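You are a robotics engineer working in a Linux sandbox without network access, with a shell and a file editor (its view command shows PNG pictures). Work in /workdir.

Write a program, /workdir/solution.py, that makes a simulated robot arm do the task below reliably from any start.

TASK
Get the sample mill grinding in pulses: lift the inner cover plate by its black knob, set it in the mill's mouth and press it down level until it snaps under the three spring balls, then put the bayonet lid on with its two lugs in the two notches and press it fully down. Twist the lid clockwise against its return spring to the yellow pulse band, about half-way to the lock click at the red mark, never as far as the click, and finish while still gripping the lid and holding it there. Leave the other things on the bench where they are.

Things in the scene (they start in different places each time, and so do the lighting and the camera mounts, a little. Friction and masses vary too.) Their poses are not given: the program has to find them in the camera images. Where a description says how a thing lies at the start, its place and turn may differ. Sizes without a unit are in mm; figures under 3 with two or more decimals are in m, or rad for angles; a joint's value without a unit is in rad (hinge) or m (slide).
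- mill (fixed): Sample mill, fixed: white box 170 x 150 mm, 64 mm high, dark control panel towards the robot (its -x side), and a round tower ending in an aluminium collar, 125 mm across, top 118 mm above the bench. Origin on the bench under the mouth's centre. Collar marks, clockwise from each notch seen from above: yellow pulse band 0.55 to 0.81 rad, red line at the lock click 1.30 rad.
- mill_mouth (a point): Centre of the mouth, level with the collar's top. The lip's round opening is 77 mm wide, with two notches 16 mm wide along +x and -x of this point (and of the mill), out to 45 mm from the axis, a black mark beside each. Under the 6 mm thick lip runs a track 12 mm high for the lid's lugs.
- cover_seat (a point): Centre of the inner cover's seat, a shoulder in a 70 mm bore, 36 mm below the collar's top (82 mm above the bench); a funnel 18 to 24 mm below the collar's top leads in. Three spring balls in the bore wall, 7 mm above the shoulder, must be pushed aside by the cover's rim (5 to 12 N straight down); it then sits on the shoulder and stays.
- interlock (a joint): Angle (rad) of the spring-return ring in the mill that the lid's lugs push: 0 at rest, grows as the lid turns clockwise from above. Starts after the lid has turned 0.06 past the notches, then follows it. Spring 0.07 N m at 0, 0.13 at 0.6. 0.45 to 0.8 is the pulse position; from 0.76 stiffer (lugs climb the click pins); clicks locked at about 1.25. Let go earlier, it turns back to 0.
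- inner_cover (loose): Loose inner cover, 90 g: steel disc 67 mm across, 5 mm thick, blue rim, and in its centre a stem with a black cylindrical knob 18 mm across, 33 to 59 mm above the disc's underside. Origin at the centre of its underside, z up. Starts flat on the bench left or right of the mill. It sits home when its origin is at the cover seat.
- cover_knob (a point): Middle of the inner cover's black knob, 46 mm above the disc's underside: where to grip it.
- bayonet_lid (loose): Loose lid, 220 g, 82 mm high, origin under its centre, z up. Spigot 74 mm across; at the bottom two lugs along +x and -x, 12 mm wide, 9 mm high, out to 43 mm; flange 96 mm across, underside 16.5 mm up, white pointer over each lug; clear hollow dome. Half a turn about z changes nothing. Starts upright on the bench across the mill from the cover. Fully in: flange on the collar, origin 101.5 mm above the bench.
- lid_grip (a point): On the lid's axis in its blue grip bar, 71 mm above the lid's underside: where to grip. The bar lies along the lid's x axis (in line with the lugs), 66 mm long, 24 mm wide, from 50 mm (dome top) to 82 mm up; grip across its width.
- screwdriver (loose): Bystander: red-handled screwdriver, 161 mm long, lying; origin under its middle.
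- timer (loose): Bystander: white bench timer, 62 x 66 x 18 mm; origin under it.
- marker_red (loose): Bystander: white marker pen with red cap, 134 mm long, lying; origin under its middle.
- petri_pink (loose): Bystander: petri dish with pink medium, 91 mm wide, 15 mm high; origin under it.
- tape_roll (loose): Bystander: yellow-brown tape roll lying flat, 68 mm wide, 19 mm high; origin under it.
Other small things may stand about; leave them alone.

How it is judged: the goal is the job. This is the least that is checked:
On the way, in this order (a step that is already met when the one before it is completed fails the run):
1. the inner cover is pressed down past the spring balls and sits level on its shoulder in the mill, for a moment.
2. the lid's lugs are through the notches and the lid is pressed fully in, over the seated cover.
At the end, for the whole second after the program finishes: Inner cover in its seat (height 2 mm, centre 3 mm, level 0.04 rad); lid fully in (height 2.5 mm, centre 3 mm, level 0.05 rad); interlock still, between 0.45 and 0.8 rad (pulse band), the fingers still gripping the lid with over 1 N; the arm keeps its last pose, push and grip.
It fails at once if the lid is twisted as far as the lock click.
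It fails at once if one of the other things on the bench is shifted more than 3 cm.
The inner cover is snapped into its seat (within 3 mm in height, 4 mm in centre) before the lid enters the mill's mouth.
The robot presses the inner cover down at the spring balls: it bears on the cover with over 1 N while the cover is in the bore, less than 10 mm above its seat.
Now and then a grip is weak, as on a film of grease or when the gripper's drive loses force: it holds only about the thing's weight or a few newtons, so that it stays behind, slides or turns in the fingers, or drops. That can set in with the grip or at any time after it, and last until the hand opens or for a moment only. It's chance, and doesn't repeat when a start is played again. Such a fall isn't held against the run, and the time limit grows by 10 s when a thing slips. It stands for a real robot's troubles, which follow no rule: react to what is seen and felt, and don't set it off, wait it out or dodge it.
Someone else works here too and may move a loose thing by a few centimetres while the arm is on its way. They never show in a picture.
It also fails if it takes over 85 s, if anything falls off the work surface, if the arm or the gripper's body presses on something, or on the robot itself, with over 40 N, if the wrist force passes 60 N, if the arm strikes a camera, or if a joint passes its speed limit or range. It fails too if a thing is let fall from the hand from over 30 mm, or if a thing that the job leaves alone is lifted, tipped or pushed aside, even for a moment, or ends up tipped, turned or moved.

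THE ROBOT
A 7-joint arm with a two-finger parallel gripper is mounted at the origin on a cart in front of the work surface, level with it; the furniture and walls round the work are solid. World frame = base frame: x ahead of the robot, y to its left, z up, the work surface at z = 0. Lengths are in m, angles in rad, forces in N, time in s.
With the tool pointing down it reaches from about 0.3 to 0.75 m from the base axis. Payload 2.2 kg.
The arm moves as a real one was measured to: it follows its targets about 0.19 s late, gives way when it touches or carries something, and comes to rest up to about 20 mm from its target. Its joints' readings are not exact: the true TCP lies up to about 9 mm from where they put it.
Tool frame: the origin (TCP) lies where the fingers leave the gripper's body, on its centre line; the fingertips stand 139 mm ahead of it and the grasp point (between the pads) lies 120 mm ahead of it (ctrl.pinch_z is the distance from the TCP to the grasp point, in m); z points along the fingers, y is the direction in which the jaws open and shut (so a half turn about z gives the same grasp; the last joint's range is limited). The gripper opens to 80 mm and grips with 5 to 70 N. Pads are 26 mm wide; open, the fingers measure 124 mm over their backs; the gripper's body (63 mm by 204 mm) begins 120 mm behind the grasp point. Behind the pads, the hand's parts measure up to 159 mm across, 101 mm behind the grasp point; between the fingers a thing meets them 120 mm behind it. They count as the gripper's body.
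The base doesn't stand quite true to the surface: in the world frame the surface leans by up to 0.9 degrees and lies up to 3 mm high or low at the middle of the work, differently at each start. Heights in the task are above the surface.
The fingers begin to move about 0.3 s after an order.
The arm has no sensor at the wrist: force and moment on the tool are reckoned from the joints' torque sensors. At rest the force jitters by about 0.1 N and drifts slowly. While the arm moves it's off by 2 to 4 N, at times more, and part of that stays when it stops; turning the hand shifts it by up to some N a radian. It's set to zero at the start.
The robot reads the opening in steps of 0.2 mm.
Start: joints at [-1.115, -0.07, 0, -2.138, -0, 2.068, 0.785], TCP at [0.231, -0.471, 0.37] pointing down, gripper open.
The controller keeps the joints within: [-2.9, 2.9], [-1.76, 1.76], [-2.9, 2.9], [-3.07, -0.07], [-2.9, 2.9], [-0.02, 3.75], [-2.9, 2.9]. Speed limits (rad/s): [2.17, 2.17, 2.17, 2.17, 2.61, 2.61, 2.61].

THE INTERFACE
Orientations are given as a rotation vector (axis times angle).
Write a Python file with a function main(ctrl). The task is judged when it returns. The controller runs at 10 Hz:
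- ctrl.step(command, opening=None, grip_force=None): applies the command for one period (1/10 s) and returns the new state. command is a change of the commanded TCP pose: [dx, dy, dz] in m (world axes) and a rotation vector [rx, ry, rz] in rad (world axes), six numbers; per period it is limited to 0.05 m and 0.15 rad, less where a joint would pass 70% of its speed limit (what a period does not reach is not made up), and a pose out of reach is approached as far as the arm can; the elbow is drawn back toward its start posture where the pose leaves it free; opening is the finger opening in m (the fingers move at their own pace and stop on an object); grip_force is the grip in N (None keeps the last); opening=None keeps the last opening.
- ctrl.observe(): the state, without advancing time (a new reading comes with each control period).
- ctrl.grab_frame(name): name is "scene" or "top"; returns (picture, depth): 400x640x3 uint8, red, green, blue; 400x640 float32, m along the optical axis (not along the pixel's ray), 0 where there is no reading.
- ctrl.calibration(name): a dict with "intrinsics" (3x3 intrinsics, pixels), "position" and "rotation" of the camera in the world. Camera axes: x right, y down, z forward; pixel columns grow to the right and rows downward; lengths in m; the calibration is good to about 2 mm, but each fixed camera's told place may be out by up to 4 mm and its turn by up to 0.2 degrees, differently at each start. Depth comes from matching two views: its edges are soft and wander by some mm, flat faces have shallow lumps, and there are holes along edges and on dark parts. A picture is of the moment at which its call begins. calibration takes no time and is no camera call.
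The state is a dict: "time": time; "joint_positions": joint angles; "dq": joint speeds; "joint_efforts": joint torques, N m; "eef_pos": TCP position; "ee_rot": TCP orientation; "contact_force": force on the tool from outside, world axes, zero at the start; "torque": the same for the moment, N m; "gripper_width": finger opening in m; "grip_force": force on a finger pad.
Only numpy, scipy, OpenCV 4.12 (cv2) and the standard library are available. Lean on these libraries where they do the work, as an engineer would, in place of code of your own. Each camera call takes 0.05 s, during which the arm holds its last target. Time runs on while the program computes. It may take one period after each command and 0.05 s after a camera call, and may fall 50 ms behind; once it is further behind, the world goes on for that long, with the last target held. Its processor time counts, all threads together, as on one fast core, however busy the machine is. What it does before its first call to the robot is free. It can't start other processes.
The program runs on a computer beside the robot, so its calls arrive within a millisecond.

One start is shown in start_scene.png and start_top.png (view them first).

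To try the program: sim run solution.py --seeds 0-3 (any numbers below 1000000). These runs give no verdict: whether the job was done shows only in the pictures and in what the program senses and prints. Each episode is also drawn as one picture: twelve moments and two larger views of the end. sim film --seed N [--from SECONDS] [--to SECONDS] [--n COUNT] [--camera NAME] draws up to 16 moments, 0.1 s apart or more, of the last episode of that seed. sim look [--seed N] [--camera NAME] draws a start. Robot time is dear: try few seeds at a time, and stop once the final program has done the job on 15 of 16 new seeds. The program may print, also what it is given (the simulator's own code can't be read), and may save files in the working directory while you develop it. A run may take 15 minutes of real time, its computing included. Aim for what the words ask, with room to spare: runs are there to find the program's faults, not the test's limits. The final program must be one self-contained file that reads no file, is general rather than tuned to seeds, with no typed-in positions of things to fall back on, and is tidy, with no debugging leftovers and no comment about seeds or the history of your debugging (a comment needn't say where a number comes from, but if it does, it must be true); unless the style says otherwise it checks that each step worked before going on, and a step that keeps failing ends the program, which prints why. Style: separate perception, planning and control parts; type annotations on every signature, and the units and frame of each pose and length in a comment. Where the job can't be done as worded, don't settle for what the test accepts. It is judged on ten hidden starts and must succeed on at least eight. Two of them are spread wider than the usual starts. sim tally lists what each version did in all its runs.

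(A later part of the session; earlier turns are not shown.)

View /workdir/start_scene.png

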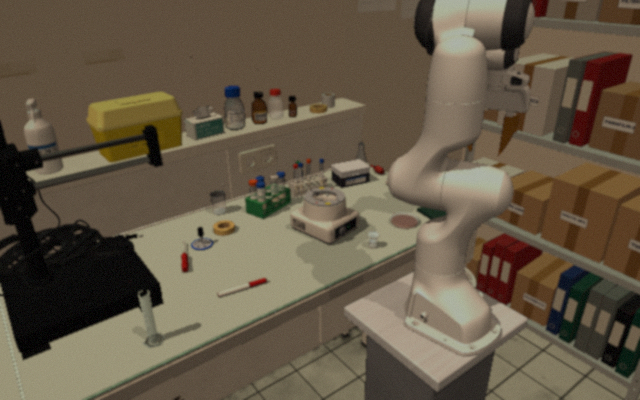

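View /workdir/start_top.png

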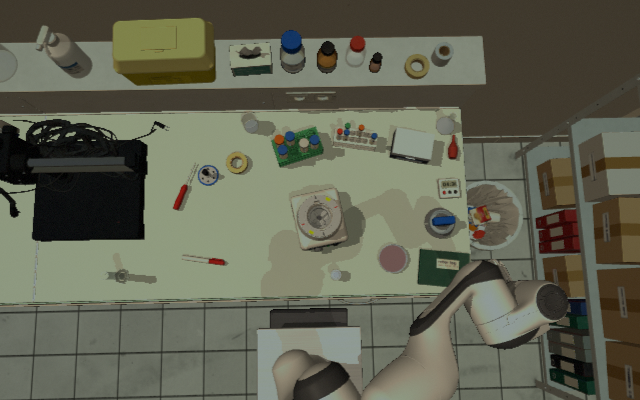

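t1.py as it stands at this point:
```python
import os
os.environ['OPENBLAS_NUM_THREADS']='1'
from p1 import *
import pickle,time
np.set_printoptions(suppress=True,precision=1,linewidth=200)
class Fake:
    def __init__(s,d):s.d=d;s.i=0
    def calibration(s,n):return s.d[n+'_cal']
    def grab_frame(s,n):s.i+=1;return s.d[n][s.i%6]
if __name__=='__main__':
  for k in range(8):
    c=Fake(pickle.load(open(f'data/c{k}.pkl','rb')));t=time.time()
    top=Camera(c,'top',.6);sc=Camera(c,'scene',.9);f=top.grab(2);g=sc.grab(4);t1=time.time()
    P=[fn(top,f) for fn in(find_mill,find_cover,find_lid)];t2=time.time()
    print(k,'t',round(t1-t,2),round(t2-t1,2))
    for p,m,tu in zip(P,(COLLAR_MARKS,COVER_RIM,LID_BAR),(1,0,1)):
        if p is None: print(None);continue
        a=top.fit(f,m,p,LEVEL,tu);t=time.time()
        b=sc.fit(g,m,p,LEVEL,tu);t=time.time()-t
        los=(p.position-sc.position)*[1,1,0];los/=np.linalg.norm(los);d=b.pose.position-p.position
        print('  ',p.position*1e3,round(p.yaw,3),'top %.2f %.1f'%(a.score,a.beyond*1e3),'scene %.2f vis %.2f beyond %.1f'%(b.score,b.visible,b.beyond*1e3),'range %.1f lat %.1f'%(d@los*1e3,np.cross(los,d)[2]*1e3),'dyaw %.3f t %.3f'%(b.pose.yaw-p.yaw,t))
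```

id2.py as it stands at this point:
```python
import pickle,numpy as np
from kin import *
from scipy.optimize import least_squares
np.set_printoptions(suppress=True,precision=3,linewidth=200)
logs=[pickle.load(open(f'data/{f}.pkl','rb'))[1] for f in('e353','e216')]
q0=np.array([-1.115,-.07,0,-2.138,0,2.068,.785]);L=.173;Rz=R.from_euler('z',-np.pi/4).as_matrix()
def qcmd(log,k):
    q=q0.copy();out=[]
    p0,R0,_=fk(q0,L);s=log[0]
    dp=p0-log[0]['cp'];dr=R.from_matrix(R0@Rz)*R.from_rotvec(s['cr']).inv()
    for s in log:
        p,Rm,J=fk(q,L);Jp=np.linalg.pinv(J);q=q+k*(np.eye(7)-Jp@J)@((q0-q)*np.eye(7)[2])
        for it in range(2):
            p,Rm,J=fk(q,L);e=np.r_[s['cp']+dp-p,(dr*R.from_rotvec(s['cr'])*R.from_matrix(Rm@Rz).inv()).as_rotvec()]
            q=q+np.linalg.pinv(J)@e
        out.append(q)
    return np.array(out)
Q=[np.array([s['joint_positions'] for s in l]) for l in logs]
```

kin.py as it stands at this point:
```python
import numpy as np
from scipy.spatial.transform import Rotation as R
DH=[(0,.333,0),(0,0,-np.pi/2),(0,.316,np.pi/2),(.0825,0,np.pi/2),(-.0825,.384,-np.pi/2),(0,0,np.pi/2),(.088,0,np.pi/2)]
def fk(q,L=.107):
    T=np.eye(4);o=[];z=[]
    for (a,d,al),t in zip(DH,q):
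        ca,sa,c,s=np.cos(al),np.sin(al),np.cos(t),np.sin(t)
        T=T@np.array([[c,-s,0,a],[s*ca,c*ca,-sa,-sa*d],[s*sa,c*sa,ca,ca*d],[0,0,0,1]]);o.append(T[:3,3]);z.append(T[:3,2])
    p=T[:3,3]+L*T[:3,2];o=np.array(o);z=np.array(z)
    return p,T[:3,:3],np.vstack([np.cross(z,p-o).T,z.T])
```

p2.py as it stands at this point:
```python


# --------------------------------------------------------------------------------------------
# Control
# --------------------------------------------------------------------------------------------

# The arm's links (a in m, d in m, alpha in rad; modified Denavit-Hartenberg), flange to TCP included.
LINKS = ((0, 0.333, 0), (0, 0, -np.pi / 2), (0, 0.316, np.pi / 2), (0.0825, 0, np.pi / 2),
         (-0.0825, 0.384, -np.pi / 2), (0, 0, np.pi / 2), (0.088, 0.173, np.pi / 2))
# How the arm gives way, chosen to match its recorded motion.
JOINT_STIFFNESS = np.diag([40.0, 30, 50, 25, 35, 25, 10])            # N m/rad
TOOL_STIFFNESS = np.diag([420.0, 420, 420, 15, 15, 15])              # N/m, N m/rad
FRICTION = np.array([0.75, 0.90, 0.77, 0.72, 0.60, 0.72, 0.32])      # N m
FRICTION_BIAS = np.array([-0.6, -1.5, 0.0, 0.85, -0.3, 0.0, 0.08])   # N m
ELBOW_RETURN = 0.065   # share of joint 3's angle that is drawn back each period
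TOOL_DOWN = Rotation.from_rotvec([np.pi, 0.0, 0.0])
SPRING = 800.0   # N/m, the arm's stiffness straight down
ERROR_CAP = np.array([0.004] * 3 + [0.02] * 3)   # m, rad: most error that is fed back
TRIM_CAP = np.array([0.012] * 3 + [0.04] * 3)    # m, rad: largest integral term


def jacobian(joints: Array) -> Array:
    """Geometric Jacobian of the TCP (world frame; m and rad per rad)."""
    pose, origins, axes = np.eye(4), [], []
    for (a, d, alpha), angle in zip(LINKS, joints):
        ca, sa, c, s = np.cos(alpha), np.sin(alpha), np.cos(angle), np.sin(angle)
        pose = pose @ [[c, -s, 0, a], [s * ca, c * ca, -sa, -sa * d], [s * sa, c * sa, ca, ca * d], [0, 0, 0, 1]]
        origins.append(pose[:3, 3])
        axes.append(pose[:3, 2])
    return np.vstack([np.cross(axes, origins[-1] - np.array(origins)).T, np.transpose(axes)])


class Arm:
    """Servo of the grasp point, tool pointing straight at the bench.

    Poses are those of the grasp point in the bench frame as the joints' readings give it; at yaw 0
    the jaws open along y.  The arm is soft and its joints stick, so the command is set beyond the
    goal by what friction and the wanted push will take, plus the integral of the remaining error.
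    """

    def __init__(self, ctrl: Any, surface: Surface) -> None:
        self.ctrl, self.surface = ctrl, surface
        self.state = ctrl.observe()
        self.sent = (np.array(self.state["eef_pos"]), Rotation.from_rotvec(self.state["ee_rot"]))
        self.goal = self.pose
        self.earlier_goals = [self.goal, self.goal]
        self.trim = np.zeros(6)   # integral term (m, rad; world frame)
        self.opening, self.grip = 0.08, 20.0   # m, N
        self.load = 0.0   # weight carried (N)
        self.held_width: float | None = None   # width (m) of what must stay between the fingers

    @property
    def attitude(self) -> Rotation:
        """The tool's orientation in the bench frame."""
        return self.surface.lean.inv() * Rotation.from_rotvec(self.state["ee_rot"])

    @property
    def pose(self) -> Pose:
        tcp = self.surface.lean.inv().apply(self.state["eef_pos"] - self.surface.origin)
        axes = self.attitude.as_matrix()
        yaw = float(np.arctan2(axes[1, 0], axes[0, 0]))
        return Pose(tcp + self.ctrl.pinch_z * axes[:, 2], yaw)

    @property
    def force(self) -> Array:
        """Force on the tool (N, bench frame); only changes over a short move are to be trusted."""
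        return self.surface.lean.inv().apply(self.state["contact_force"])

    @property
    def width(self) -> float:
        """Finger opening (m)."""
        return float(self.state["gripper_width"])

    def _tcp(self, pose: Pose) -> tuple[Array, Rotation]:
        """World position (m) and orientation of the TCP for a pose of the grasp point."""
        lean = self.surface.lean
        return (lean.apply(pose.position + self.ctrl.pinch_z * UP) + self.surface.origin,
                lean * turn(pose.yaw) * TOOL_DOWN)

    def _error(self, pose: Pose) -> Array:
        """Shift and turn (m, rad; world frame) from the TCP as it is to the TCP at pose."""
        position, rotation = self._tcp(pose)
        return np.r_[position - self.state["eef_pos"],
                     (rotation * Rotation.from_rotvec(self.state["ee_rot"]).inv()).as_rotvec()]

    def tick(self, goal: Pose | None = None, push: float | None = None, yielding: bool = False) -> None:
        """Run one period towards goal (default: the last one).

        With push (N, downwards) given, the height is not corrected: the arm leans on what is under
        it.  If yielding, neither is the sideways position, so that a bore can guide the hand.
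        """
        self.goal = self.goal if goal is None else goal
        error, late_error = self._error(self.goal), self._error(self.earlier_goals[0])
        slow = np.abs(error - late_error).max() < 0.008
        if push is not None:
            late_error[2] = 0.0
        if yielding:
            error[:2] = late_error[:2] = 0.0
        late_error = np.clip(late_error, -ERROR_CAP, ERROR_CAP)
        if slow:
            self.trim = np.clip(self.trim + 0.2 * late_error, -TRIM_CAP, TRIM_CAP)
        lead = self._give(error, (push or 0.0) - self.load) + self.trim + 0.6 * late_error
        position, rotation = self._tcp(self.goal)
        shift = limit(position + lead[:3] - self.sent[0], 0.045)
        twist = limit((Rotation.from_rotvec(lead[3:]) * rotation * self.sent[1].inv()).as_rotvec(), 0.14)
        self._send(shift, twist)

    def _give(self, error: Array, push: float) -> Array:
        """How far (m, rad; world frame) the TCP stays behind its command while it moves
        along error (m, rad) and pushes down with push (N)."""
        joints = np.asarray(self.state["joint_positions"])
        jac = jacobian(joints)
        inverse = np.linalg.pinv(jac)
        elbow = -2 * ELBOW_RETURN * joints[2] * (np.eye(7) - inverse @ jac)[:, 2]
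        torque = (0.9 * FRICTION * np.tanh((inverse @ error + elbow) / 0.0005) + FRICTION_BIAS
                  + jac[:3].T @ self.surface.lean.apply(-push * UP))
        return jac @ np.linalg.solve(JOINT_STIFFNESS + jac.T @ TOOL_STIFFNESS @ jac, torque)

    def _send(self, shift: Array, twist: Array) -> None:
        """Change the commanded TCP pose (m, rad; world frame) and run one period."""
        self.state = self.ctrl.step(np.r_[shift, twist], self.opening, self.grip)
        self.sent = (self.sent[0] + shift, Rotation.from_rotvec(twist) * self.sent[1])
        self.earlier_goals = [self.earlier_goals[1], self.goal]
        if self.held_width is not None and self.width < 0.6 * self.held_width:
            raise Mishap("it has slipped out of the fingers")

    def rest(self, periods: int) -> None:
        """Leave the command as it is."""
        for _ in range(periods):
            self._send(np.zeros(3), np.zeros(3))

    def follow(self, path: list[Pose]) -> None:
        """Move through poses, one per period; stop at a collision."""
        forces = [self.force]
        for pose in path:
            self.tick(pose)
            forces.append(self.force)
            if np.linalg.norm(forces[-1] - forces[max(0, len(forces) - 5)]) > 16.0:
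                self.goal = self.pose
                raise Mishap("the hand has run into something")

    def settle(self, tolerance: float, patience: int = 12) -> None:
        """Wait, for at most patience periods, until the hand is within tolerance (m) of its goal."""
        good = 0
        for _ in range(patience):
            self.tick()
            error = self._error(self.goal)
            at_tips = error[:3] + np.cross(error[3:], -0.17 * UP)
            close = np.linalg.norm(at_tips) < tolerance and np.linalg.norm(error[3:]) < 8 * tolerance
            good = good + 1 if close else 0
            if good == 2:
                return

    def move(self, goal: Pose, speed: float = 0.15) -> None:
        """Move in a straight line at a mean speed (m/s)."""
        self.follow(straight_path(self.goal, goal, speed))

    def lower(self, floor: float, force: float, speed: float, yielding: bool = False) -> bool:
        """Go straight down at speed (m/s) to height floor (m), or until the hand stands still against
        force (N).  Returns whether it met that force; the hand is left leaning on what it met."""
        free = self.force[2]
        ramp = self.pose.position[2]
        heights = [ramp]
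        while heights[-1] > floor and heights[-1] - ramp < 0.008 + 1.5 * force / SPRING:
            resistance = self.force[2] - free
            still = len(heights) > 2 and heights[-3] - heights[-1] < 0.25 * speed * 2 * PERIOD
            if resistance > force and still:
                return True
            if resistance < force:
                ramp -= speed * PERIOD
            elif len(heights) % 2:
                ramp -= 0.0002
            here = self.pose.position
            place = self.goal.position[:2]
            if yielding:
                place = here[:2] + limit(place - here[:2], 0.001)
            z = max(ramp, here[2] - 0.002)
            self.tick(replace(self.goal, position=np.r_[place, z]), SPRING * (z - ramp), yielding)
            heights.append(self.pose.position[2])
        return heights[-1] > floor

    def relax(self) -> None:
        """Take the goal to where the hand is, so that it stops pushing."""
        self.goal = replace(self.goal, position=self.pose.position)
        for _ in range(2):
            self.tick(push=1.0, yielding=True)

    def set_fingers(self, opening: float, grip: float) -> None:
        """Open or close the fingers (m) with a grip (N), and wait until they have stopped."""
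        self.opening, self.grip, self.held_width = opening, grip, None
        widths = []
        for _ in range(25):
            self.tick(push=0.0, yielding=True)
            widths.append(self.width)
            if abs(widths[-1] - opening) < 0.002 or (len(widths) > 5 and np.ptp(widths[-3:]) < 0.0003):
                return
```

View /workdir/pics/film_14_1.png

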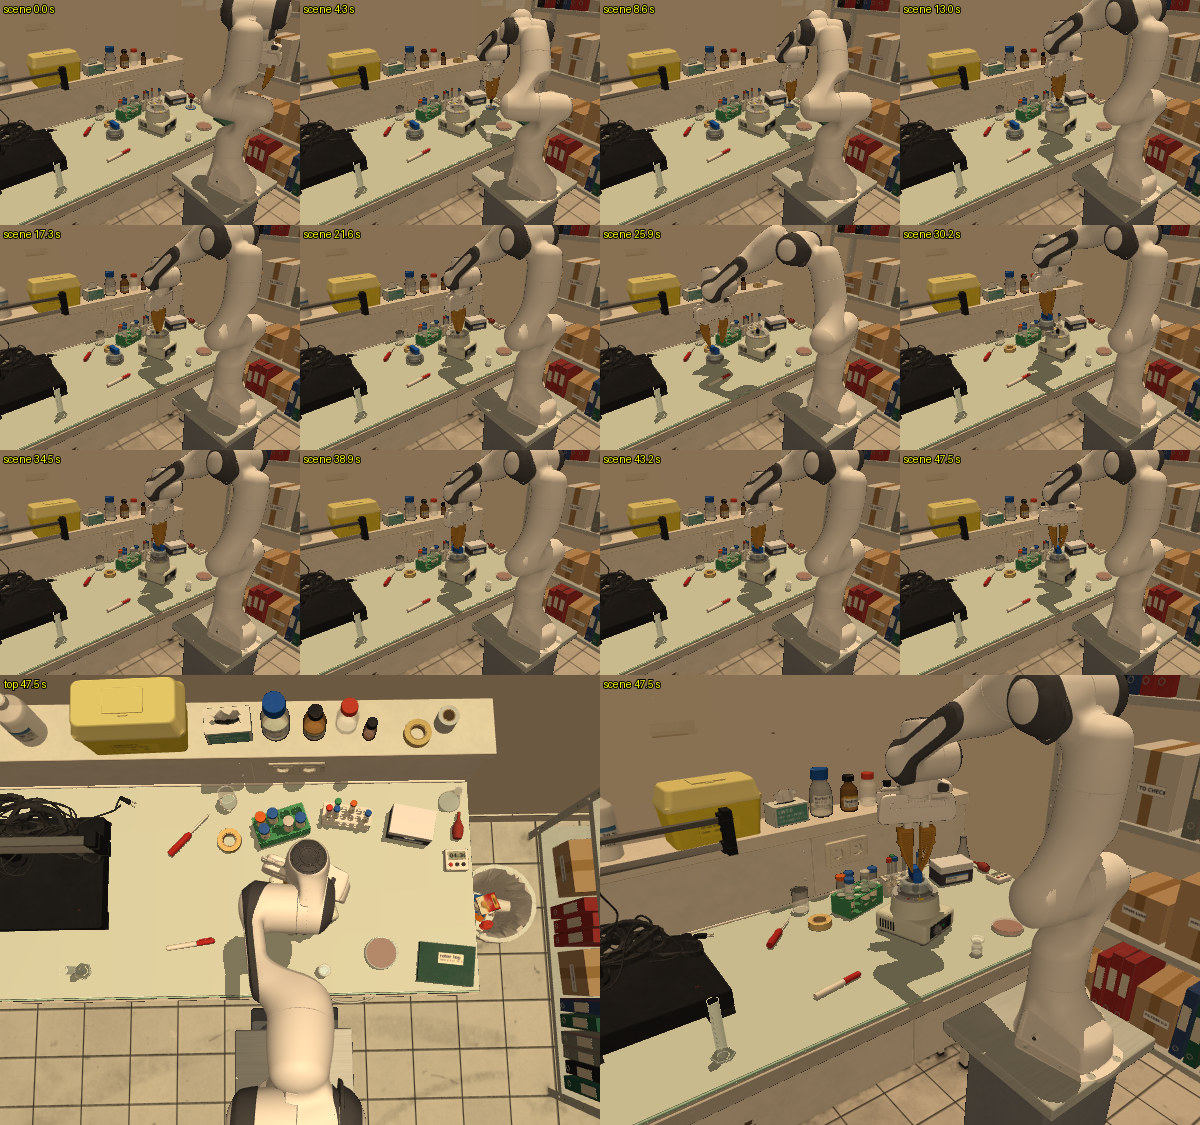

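```bash
cd /workdir; cat > t5.py <<'E'
from t1 import *
import sys
rows=[]
for n in sys.argv[1:]:
    cal,L,FR,EV=pickle.load(open(f'data/r{n}.pkl','rb'));ims=[]
    S=[f for f in FR if f[1]=='scene' and f[0]>9]
    c=cal['scene'];
    for t,nm,rgb,d in [S[1],S[2]]+S[4:][:2]+S[-2:]:
        s=min(L,key=lambda l:abs(l[0]['time']-t));p=s[3]*[1,1,0]+[0,0,.165]
        q=c['intrinsics']@(Rotation.from_rotvec(c['rotation']).inv().apply(p-c['position']));u,v=(q[:2]/q[2]).astype(int)
        x=rgb[v-28:v+28,u-25:u+25];m=np.repeat(blue(x)[...,None]*600,3,2);m[...,0]+=finger_coloured(x)*120
        ims.append(np.vstack([x*230,m]))
    rows.append(np.hstack(ims))
cv2.imwrite('a.png',cv2.resize(np.clip(np.vstack(rows),0,255).astype('u1')[...,::-1],None,fx=6,fy=6,interpolation=cv2.INTER_NEAREST))
E
python3 t5.py 0352 1916
```

View /workdir/a.png

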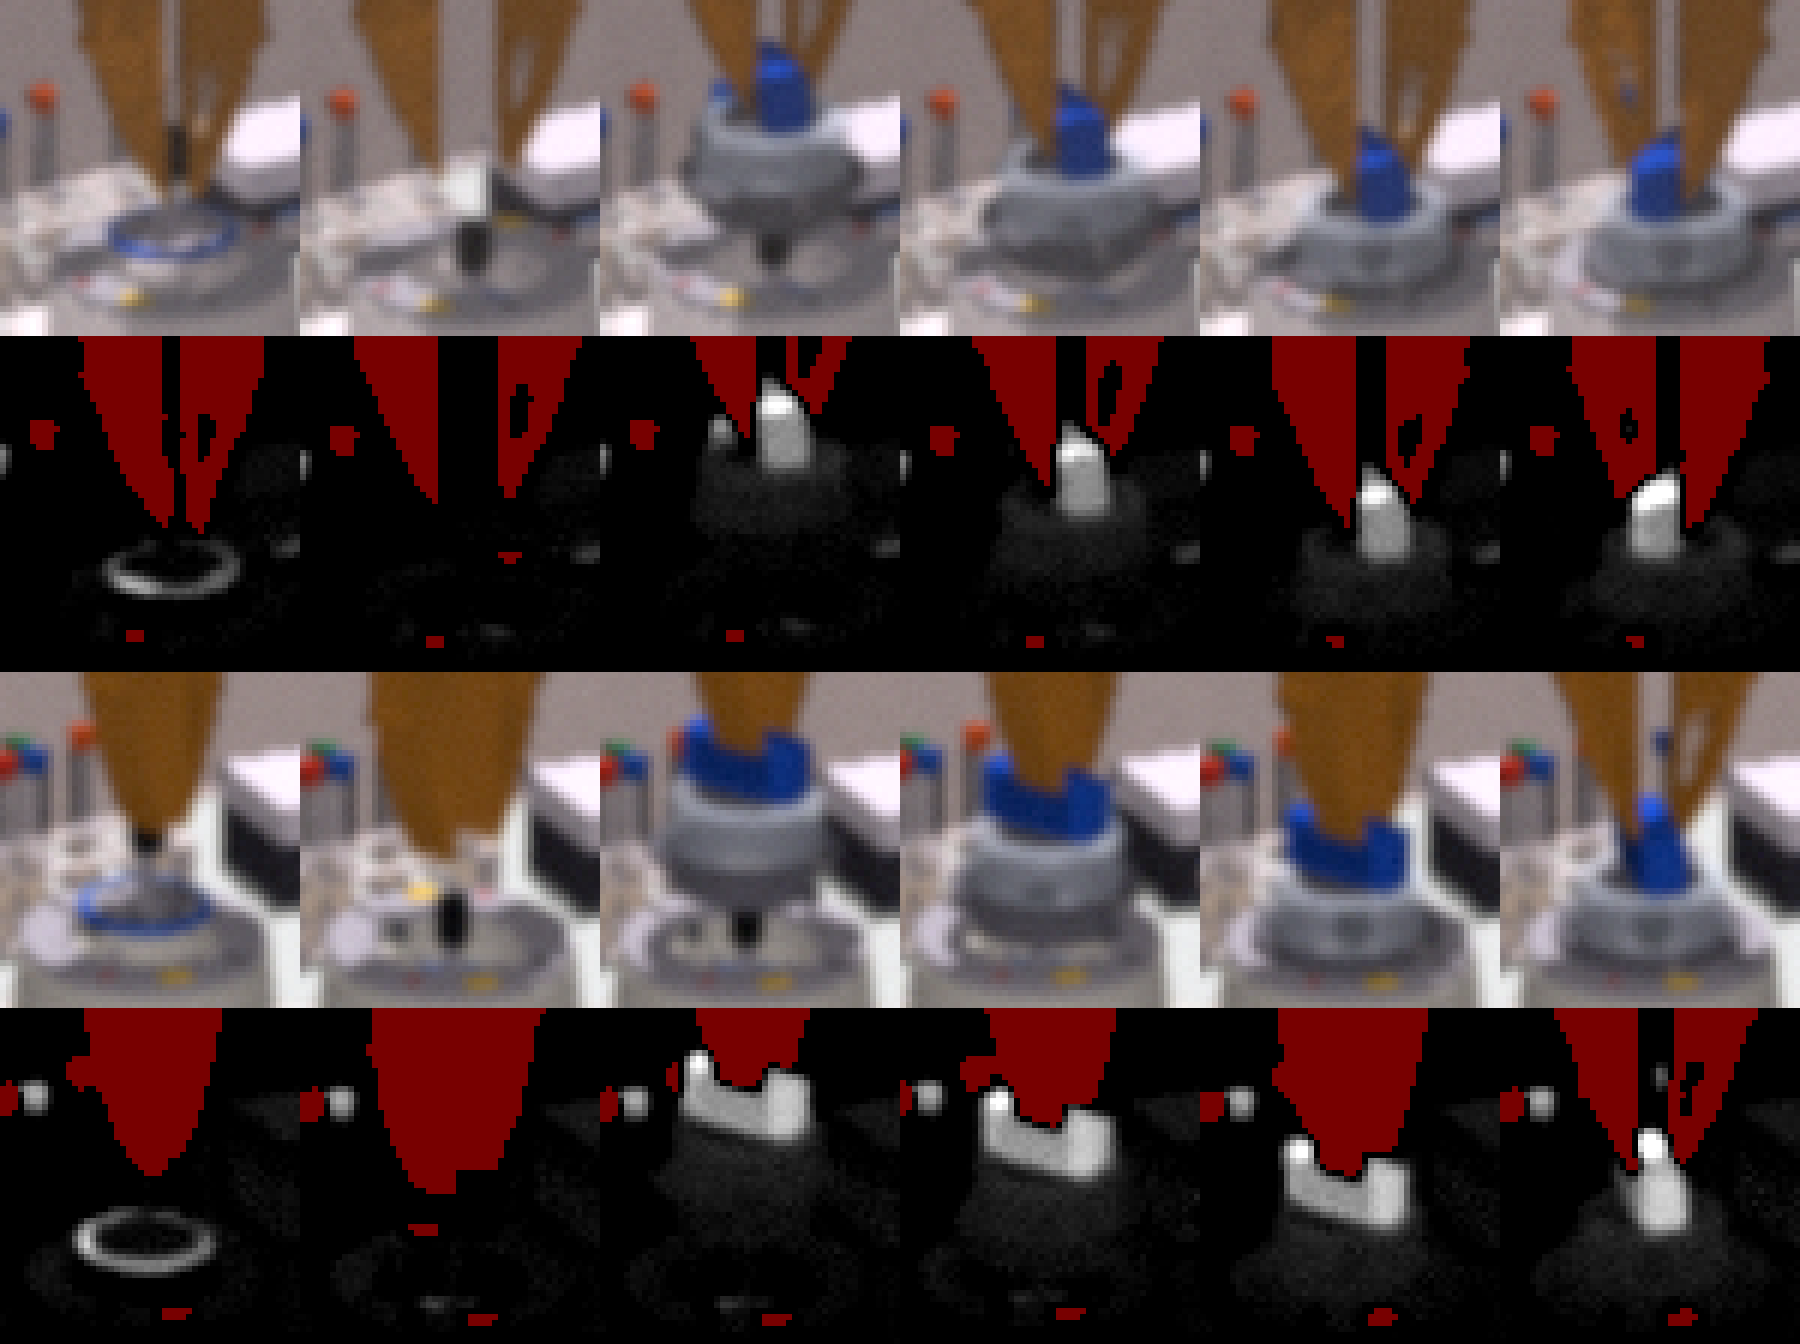

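```bash
cd /workdir; cat > id4.py <<'E'
import os
os.environ['OPENBLAS_NUM_THREADS']='1'
from id2 import *
import multiprocessing as mp
l=logs[0][:420];q=Q[0][:420];qc=qcmd(l,.065)
Js=[fk(x,.107)[2] for x in q]
Kq=np.array([40,30,50,25,35,25,10.]);
def sim(x):
    kx,dx,m,delay,ramp=x[:5]*[400,37,1,.1,.1];Dq=x[5:12];f=x[12:19];b=x[19:26];Mq=np.abs(x[26:33])
    p=q[0].copy();v=np.zeros(7);out=[];dt=.0125;H=np.vstack([qc[:1]]*3+[qc])
    for n in range(len(q)):
        J=Js[n];K=np.diag(Kq)+J.T@np.diag([kx]*3+[15]*3)@J;D=np.diag(Dq)+J.T@np.diag([dx]*3+[2]*3)@J
        M=np.diag(Mq)+J[:3].T@J[:3]*m;A=M/dt+D;d=np.diag(A)
        for k in range(8):
            t=(k+.5)*dt-delay
            w=np.clip((t+np.array([.2,.1,0]))/max(ramp,.02),0,1);tgt=H[n]+w@np.diff(H[n:n+4],axis=0)
            rhs=M@v/dt+K@(tgt-p)-b
            for it in range(3):
                for i in range(7):
                    u=rhs[i]-A[i]@v+d[i]*v[i];v[i]=(u-f[i])/d[i] if u>f[i] else (u+f[i])/d[i] if u<-f[i] else 0
            p=p+v*dt
        out.append(p)
    e=np.array(out)-q
    return np.concatenate([np.r_[(J@r)[:3]*1e3,(J@r)[3:]*200,r*30] for J,r in zip(Js,e)])
if __name__=='__main__':
    x0=np.r_[1,1,3.5,.3,.5,4,6,5,5,3,2,1,.75,.9,.77,.72,.6,.72,.32,-.6,-1.5,0,.85,-.3,0,.08,.4,.4,.3,.25,.12,.12,.08]
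    P=mp.Pool(4)
    def jac(x):
        r=P.map(sim,[x]+[x+.02*e for e in np.eye(len(x))]);return np.array([(a-r[0])/.02 for a in r[1:]]).T
    pr=lambda x:(x-x0)*1.5
    r=least_squares(lambda x:np.r_[sim(x),pr(x)],x0,lambda x:np.vstack([jac(x),np.eye(len(x))*1.5]),max_nfev=14,loss='soft_l1')
    x=r.x;print(sim(x0).std(),sim(x).std(),x[:5],x[5:12],x[12:19],x[19:26],x[26:],sep='\n');np.save('x.npy',x)
    print(sim(x).reshape(-1,13).std(0))
E
time python3 id4.py
```

```text
2.039864272261784
1.0457115193738653
[0.816 0.771 3.143 0.789 0.983]
[2.452 6.754 5.119 5.34  2.408 2.502 1.113]
[1.033 0.889 0.791 0.657 0.937 0.676 0.32 ]
[-0.805 -1.318  0.05   0.591  0.08  -0.02   0.073]
[ 0.443  0.77   0.019  0.011 -0.025  0.116  0.043]
[0.262 0.563 3.603 0.295 0.172 0.127 0.21  0.202 0.218 0.082 0.132 0.261 0.066]

real	0m32.955s
user	1m39.848s
sys	0m0.362s
```

```bash
cd /workdir; python3 - <<'E'
s=open('p2.py').read()
a=s.index('        self.goal = self.goal if goal is None');b=s.index('    def _send(')
s=s[:a]+'''        self.goal = self.goal if goal is None else goal
        late_error, last_error, error = (self._error(g) for g in (*self.earlier_goals, self.goal))
        advance = error - last_error
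        steady = np.abs(error - late_error).max() < G['slow']
        if push is not None:
            late_error[2] = 0.0
        if yielding:
            error[:2] = late_error[:2] = advance[:2] = 0.0
        late_error = np.clip(late_error, -ERROR_CAP*G['cap'], ERROR_CAP*G['cap'])
        if steady:
            self.trim = np.clip(self.trim + G['ki'] * late_error, -TRIM_CAP, TRIM_CAP)
        lead = self._give(error, advance, (push or 0.0) - self.load) + self.trim + G['kp'] * late_error
        position, rotation = self._tcp(self.goal)
        shift = limit(position + lead[:3] - self.sent[0], 0.045)
        twist = limit((Rotation.from_rotvec(lead[3:]) * rotation * self.sent[1].inv()).as_rotvec(), 0.14)
        self._send(shift, twist)

    def _give(self, error: Array, advance: Array, push: float) -> Array:
        """How far the TCP would stay behind its command (m, rad; world frame), with error still to
        go, its goal moving by advance per period, and push (N) to exert downwards."""
        joints = np.asarray(self.state["joint_positions"])
        jac = jacobian(joints)
        inverse = np.linalg.pinv(jac)
        elbow = -ELBOW_RETURN * joints[2] * (np.eye(7) - inverse @ jac)[:, 2]
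        to_go = inverse @ error + 2 * elbow - G['pred'] * np.asarray(self.state["dq"])
        torque = (G['fc'] * FRICTION * np.tanh(to_go / G['eps']) + FRICTION_BIAS
                  + (JOINT_DAMPING + jac.T @ TOOL_DAMPING @ jac) @ (inverse @ advance + elbow) / PERIOD
                  + jac[:3].T @ self.surface.lean.apply(-push * UP))
        return jac @ np.linalg.solve(JOINT_STIFFNESS + jac.T @ TOOL_STIFFNESS @ jac, torque) - G['lag'] * advance

'''+s[b:]
s=s.replace("FRICTION = np","""JOINT_DAMPING = np.diag([4.0, 6, 5, 5, 3, 2, 1])                     # N m s/rad
TOOL_DAMPING = np.diag([37.0, 37, 37, 2, 2, 2])                      # N s/m, N m s/rad
G=dict(fc=.9,eps=.0005,kp=.6,ki=.2,pred=0.,lag=.7,slow=.008,cap=1.)
FRICTION = np""")
open('p2.py','w').write(s)
E
cat > lsim.py <<'E'
import os
os.environ['OPENBLAS_NUM_THREADS']='1'
exec(open('p1.py').read()+open('p15.py').read()+open('p2.py').read())
from kin import fk
import itertools,multiprocessing as mp
np.set_printoptions(suppress=True,precision=2,linewidth=200)
Rz=Rotation.from_euler('z',-np.pi/4).as_matrix();X=np.load('x.npy')
class Sim:
    pinch_z=.12
    def __init__(s,var):
        s.q=np.array([-.4,.1,0,-2.138,0,2.238,.5]);s.H=[s.q.copy()]*3;s.v=np.zeros(7)
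        s.f,s.b,s.kx,s.dx,s.Dq=((X[12:19],X[19:26],326,28.5,X[5:12]),(FRICTION,FRICTION_BIAS,400,37,np.diag(JOINT_DAMPING)),(FRICTION*.8,FRICTION_BIAS*.8,400,37,np.diag(JOINT_DAMPING)))[var]
        s.p,r,_=fk(s.q,.173);s.r=Rotation.from_matrix(r@Rz)
    def observe(s):
        p,r,_=fk(s.q,.173);return dict(eef_pos=p,ee_rot=Rotation.from_matrix(r@Rz).as_rotvec(),joint_positions=s.q.copy(),contact_force=np.zeros(3),dq=s.v+np.random.randn(7)*.0006)
    def step(s,c,*a):
        s.p=s.p+c[:3];s.r=Rotation.from_rotvec(c[3:])*s.r;q=s.H[-1]
        J=fk(q,.173)[2];q=q-.065*q[2]*(np.eye(7)-np.linalg.pinv(J)@J)[:,2]
        for i in range(2):
            p,r,J=fk(q,.173);q=q+np.linalg.pinv(J)@np.r_[s.p-p,(s.r*Rotation.from_matrix(r@Rz).inv()).as_rotvec()]
        H=np.array(s.H+[q]);s.H=list(H[1:]);J=fk(s.q,.107)[2]
        K=JOINT_STIFFNESS+J.T@np.diag([s.kx]*3+[15]*3)@J;D=np.diag(s.Dq)+J.T@np.diag([s.dx]*3+[2]*3)@J
        M=np.diag(abs(X[26:]))+J[:3].T@J[:3]*3.14;dt=.0125;A=M/dt+D;v=s.v;f=s.f;d=np.diag(A)
        for k in range(8):
            w=np.clip(((k+.5)*dt-.079+np.array([.2,.1,0]))/.098,0,1);tgt=H[0]+w@np.diff(H,axis=0)
            rhs=M@v/dt+K@(tgt-s.q)-s.b
            for it in range(3):
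                for i in range(7):
                    u=rhs[i]-A[i]@v+d[i]*v[i];v[i]=(u-f[i])/d[i] if u>f[i] else (u+f[i])/d[i] if u<-f[i] else 0
            s.q=s.q+v*dt
        return s.observe()
def trial(a):
    g,var=a;G.update(g);np.random.seed(0);arm=Arm(Sim(var),Surface.from_plane(np.zeros(3)));out=[];lat=[];mill=Pose(np.array([.5,-.05,0]))
    tip=lambda:arm.pose.position+arm.attitude.apply([0,0,.06])+[0,0,.06]
    for tgt,yaw,sp in(([.5,.2,.12],.5,0),([.5,.2,.06],.5,.04),([.5,-.05,.2],0,0),([.505,-.053,.2],0,.04),([.505,-.053,.17],0,.02),([.5,-.05,.17],0,.01),([.5,-.35,.12],-.5,0)):
        e=Pose(np.array(tgt),yaw)
        for p in (straight_path(arm.goal,e,sp) if sp else travel_path(arm.goal,e,.2,mill)):
            arm.tick(p)
            if sp in(.02,) or tgt[2]==.06:lat.append(np.linalg.norm((tip()-tgt)[:2]))
        e=[]
        for i in range(9):
            arm.tick();e.append(np.linalg.norm(tip()-tgt))
        out.append(e)
    return np.r_[np.sqrt(np.mean(np.square(out),0))[[1,3,5,8]],np.sqrt(np.mean(np.square(lat)))]*1e3
def ev(g): return np.mean([trial((g,v)) for v in range(3)],0)
if __name__=='__main__':
    P=mp.Pool(4);best=dict(G);W=np.array([.3,1,1,1,2.]);r=ev(best);bs=r@W;print(r);rng=np.random.default_rng(0)
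    for it in range(14):
        gs=[]
        for i in range(12):
            g=dict(best)
            for k in g:
                if rng.random()<.45: g[k]=g[k]+rng.normal()*.04 if k=='pred' else g[k]*np.exp(rng.normal()*(.1 if k=='fc' else .4))
            gs.append(g)
        for g,r in zip(gs,P.map(ev,gs)):
            if r@W<bs:bs=r@W;best=g;print({k:round(float(v),4) for k,v in g.items()},r)
E
time python3 lsim.py
```

```text
[2.25 2.91 2.01 1.39 1.02]
{'fc': 0.9, 'eps': 0.0006, 'kp': 0.4843, 'ki': 0.2, 'pred': 0.0, 'lag': 0.7, 'slow': 0.008, 'cap': 1.0} [2.05 2.65 1.94 1.14 0.92]
{'fc': 0.9, 'eps': 0.0002, 'kp': 0.3645, 'ki': 0.1609, 'pred': 0.0, 'lag': 1.0622, 'slow': 0.0138, 'cap': 1.0} [2.73 1.94 2.01 1.18 0.8 ]
{'fc': 0.8424, 'eps': 0.0003, 'kp': 0.492, 'ki': 0.1803, 'pred': 0.0528, 'lag': 0.2899, 'slow': 0.008, 'cap': 1.0} [1.83 2.38 1.26 0.72 0.85]
{'fc': 0.8184, 'eps': 0.0002, 'kp': 0.492, 'ki': 0.0996, 'pred': 0.0486, 'lag': 0.1111, 'slow': 0.008, 'cap': 1.0} [1.6  2.08 1.15 0.72 0.91]
{'fc': 0.8227, 'eps': 0.0003, 'kp': 0.492, 'ki': 0.1803, 'pred': 0.1187, 'lag': 0.4443, 'slow': 0.008, 'cap': 1.0} [1.62 1.8  1.02 0.7  0.93]
{'fc': 0.8227, 'eps': 0.0003, 'kp': 0.492, 'ki': 0.1089, 'pred': 0.1187, 'lag': 0.4443, 'slow': 0.008, 'cap': 1.0} [1.36 1.58 0.91 0.68 0.86]
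{'fc': 0.8227, 'eps': 0.0003, 'kp': 0.492, 'ki': 0.1089, 'pred': 0.1187, 'lag': 0.3907, 'slow': 0.0059, 'cap': 0.8385} [1.38 1.5  0.91 0.72 0.85]
{'fc': 0.9251, 'eps': 0.0003, 'kp': 0.492, 'ki': 0.0502, 'pred': 0.1187, 'lag': 0.6811, 'slow': 0.008, 'cap': 1.0} [1.12 1.3  1.   0.84 0.76]
{'fc': 0.869, 'eps': 0.0003, 'kp': 0.492, 'ki': 0.0821, 'pred': 0.1187, 'lag': 0.387, 'slow': 0.008, 'cap': 1.0} [1.42 1.43 0.85 0.66 0.78]
{'fc': 0.869, 'eps': 0.0005, 'kp': 0.3602, 'ki': 0.0821, 'pred': 0.1187, 'lag': 0.387, 'slow': 0.008, 'cap': 1.0} [1.2  1.21 0.9  0.7  0.77]
{'fc': 0.869, 'eps': 0.0005, 'kp': 0.3602, 'ki': 0.0821, 'pred': 0.1187, 'lag': 0.387, 'slow': 0.008, 'cap': 1.0} [1.2  1.22 0.92 0.67 0.77]
{'fc': 0.869, 'eps': 0.0005, 'kp': 0.3602, 'ki': 0.0505, 'pred': 0.1187, 'lag': 0.2379, 'slow': 0.008, 'cap': 1.0} [1.09 1.17 0.88 0.66 0.77]
{'fc': 0.869, 'eps': 0.0004, 'kp': 0.3602, 'ki': 0.0274, 'pred': 0.1187, 'lag': 0.2379, 'slow': 0.008, 'cap': 0.7436} [1.07 1.06 0.77 0.69 0.82]
{'fc': 0.869, 'eps': 0.0007, 'kp': 0.3602, 'ki': 0.0408, 'pred': 0.1187, 'lag': 0.2379, 'slow': 0.008, 'cap': 0.4558} [0.85 1.03 0.84 0.71 0.76]
{'fc': 0.869, 'eps': 0.0003, 'kp': 0.3602, 'ki': 0.0408, 'pred': 0.1187, 'lag': 0.3062, 'slow': 0.009, 'cap': 0.4558} [0.88 0.98 0.84 0.64 0.81]
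{'fc': 0.869, 'eps': 0.0003, 'kp': 0.3602, 'ki': 0.0227, 'pred': 0.1187, 'lag': 0.3062, 'slow': 0.0098, 'cap': 0.4558} [0.87 0.85 0.83 0.69 0.83]

real	1m15.626s
user	4m32.500s
sys	0m0.315s
```

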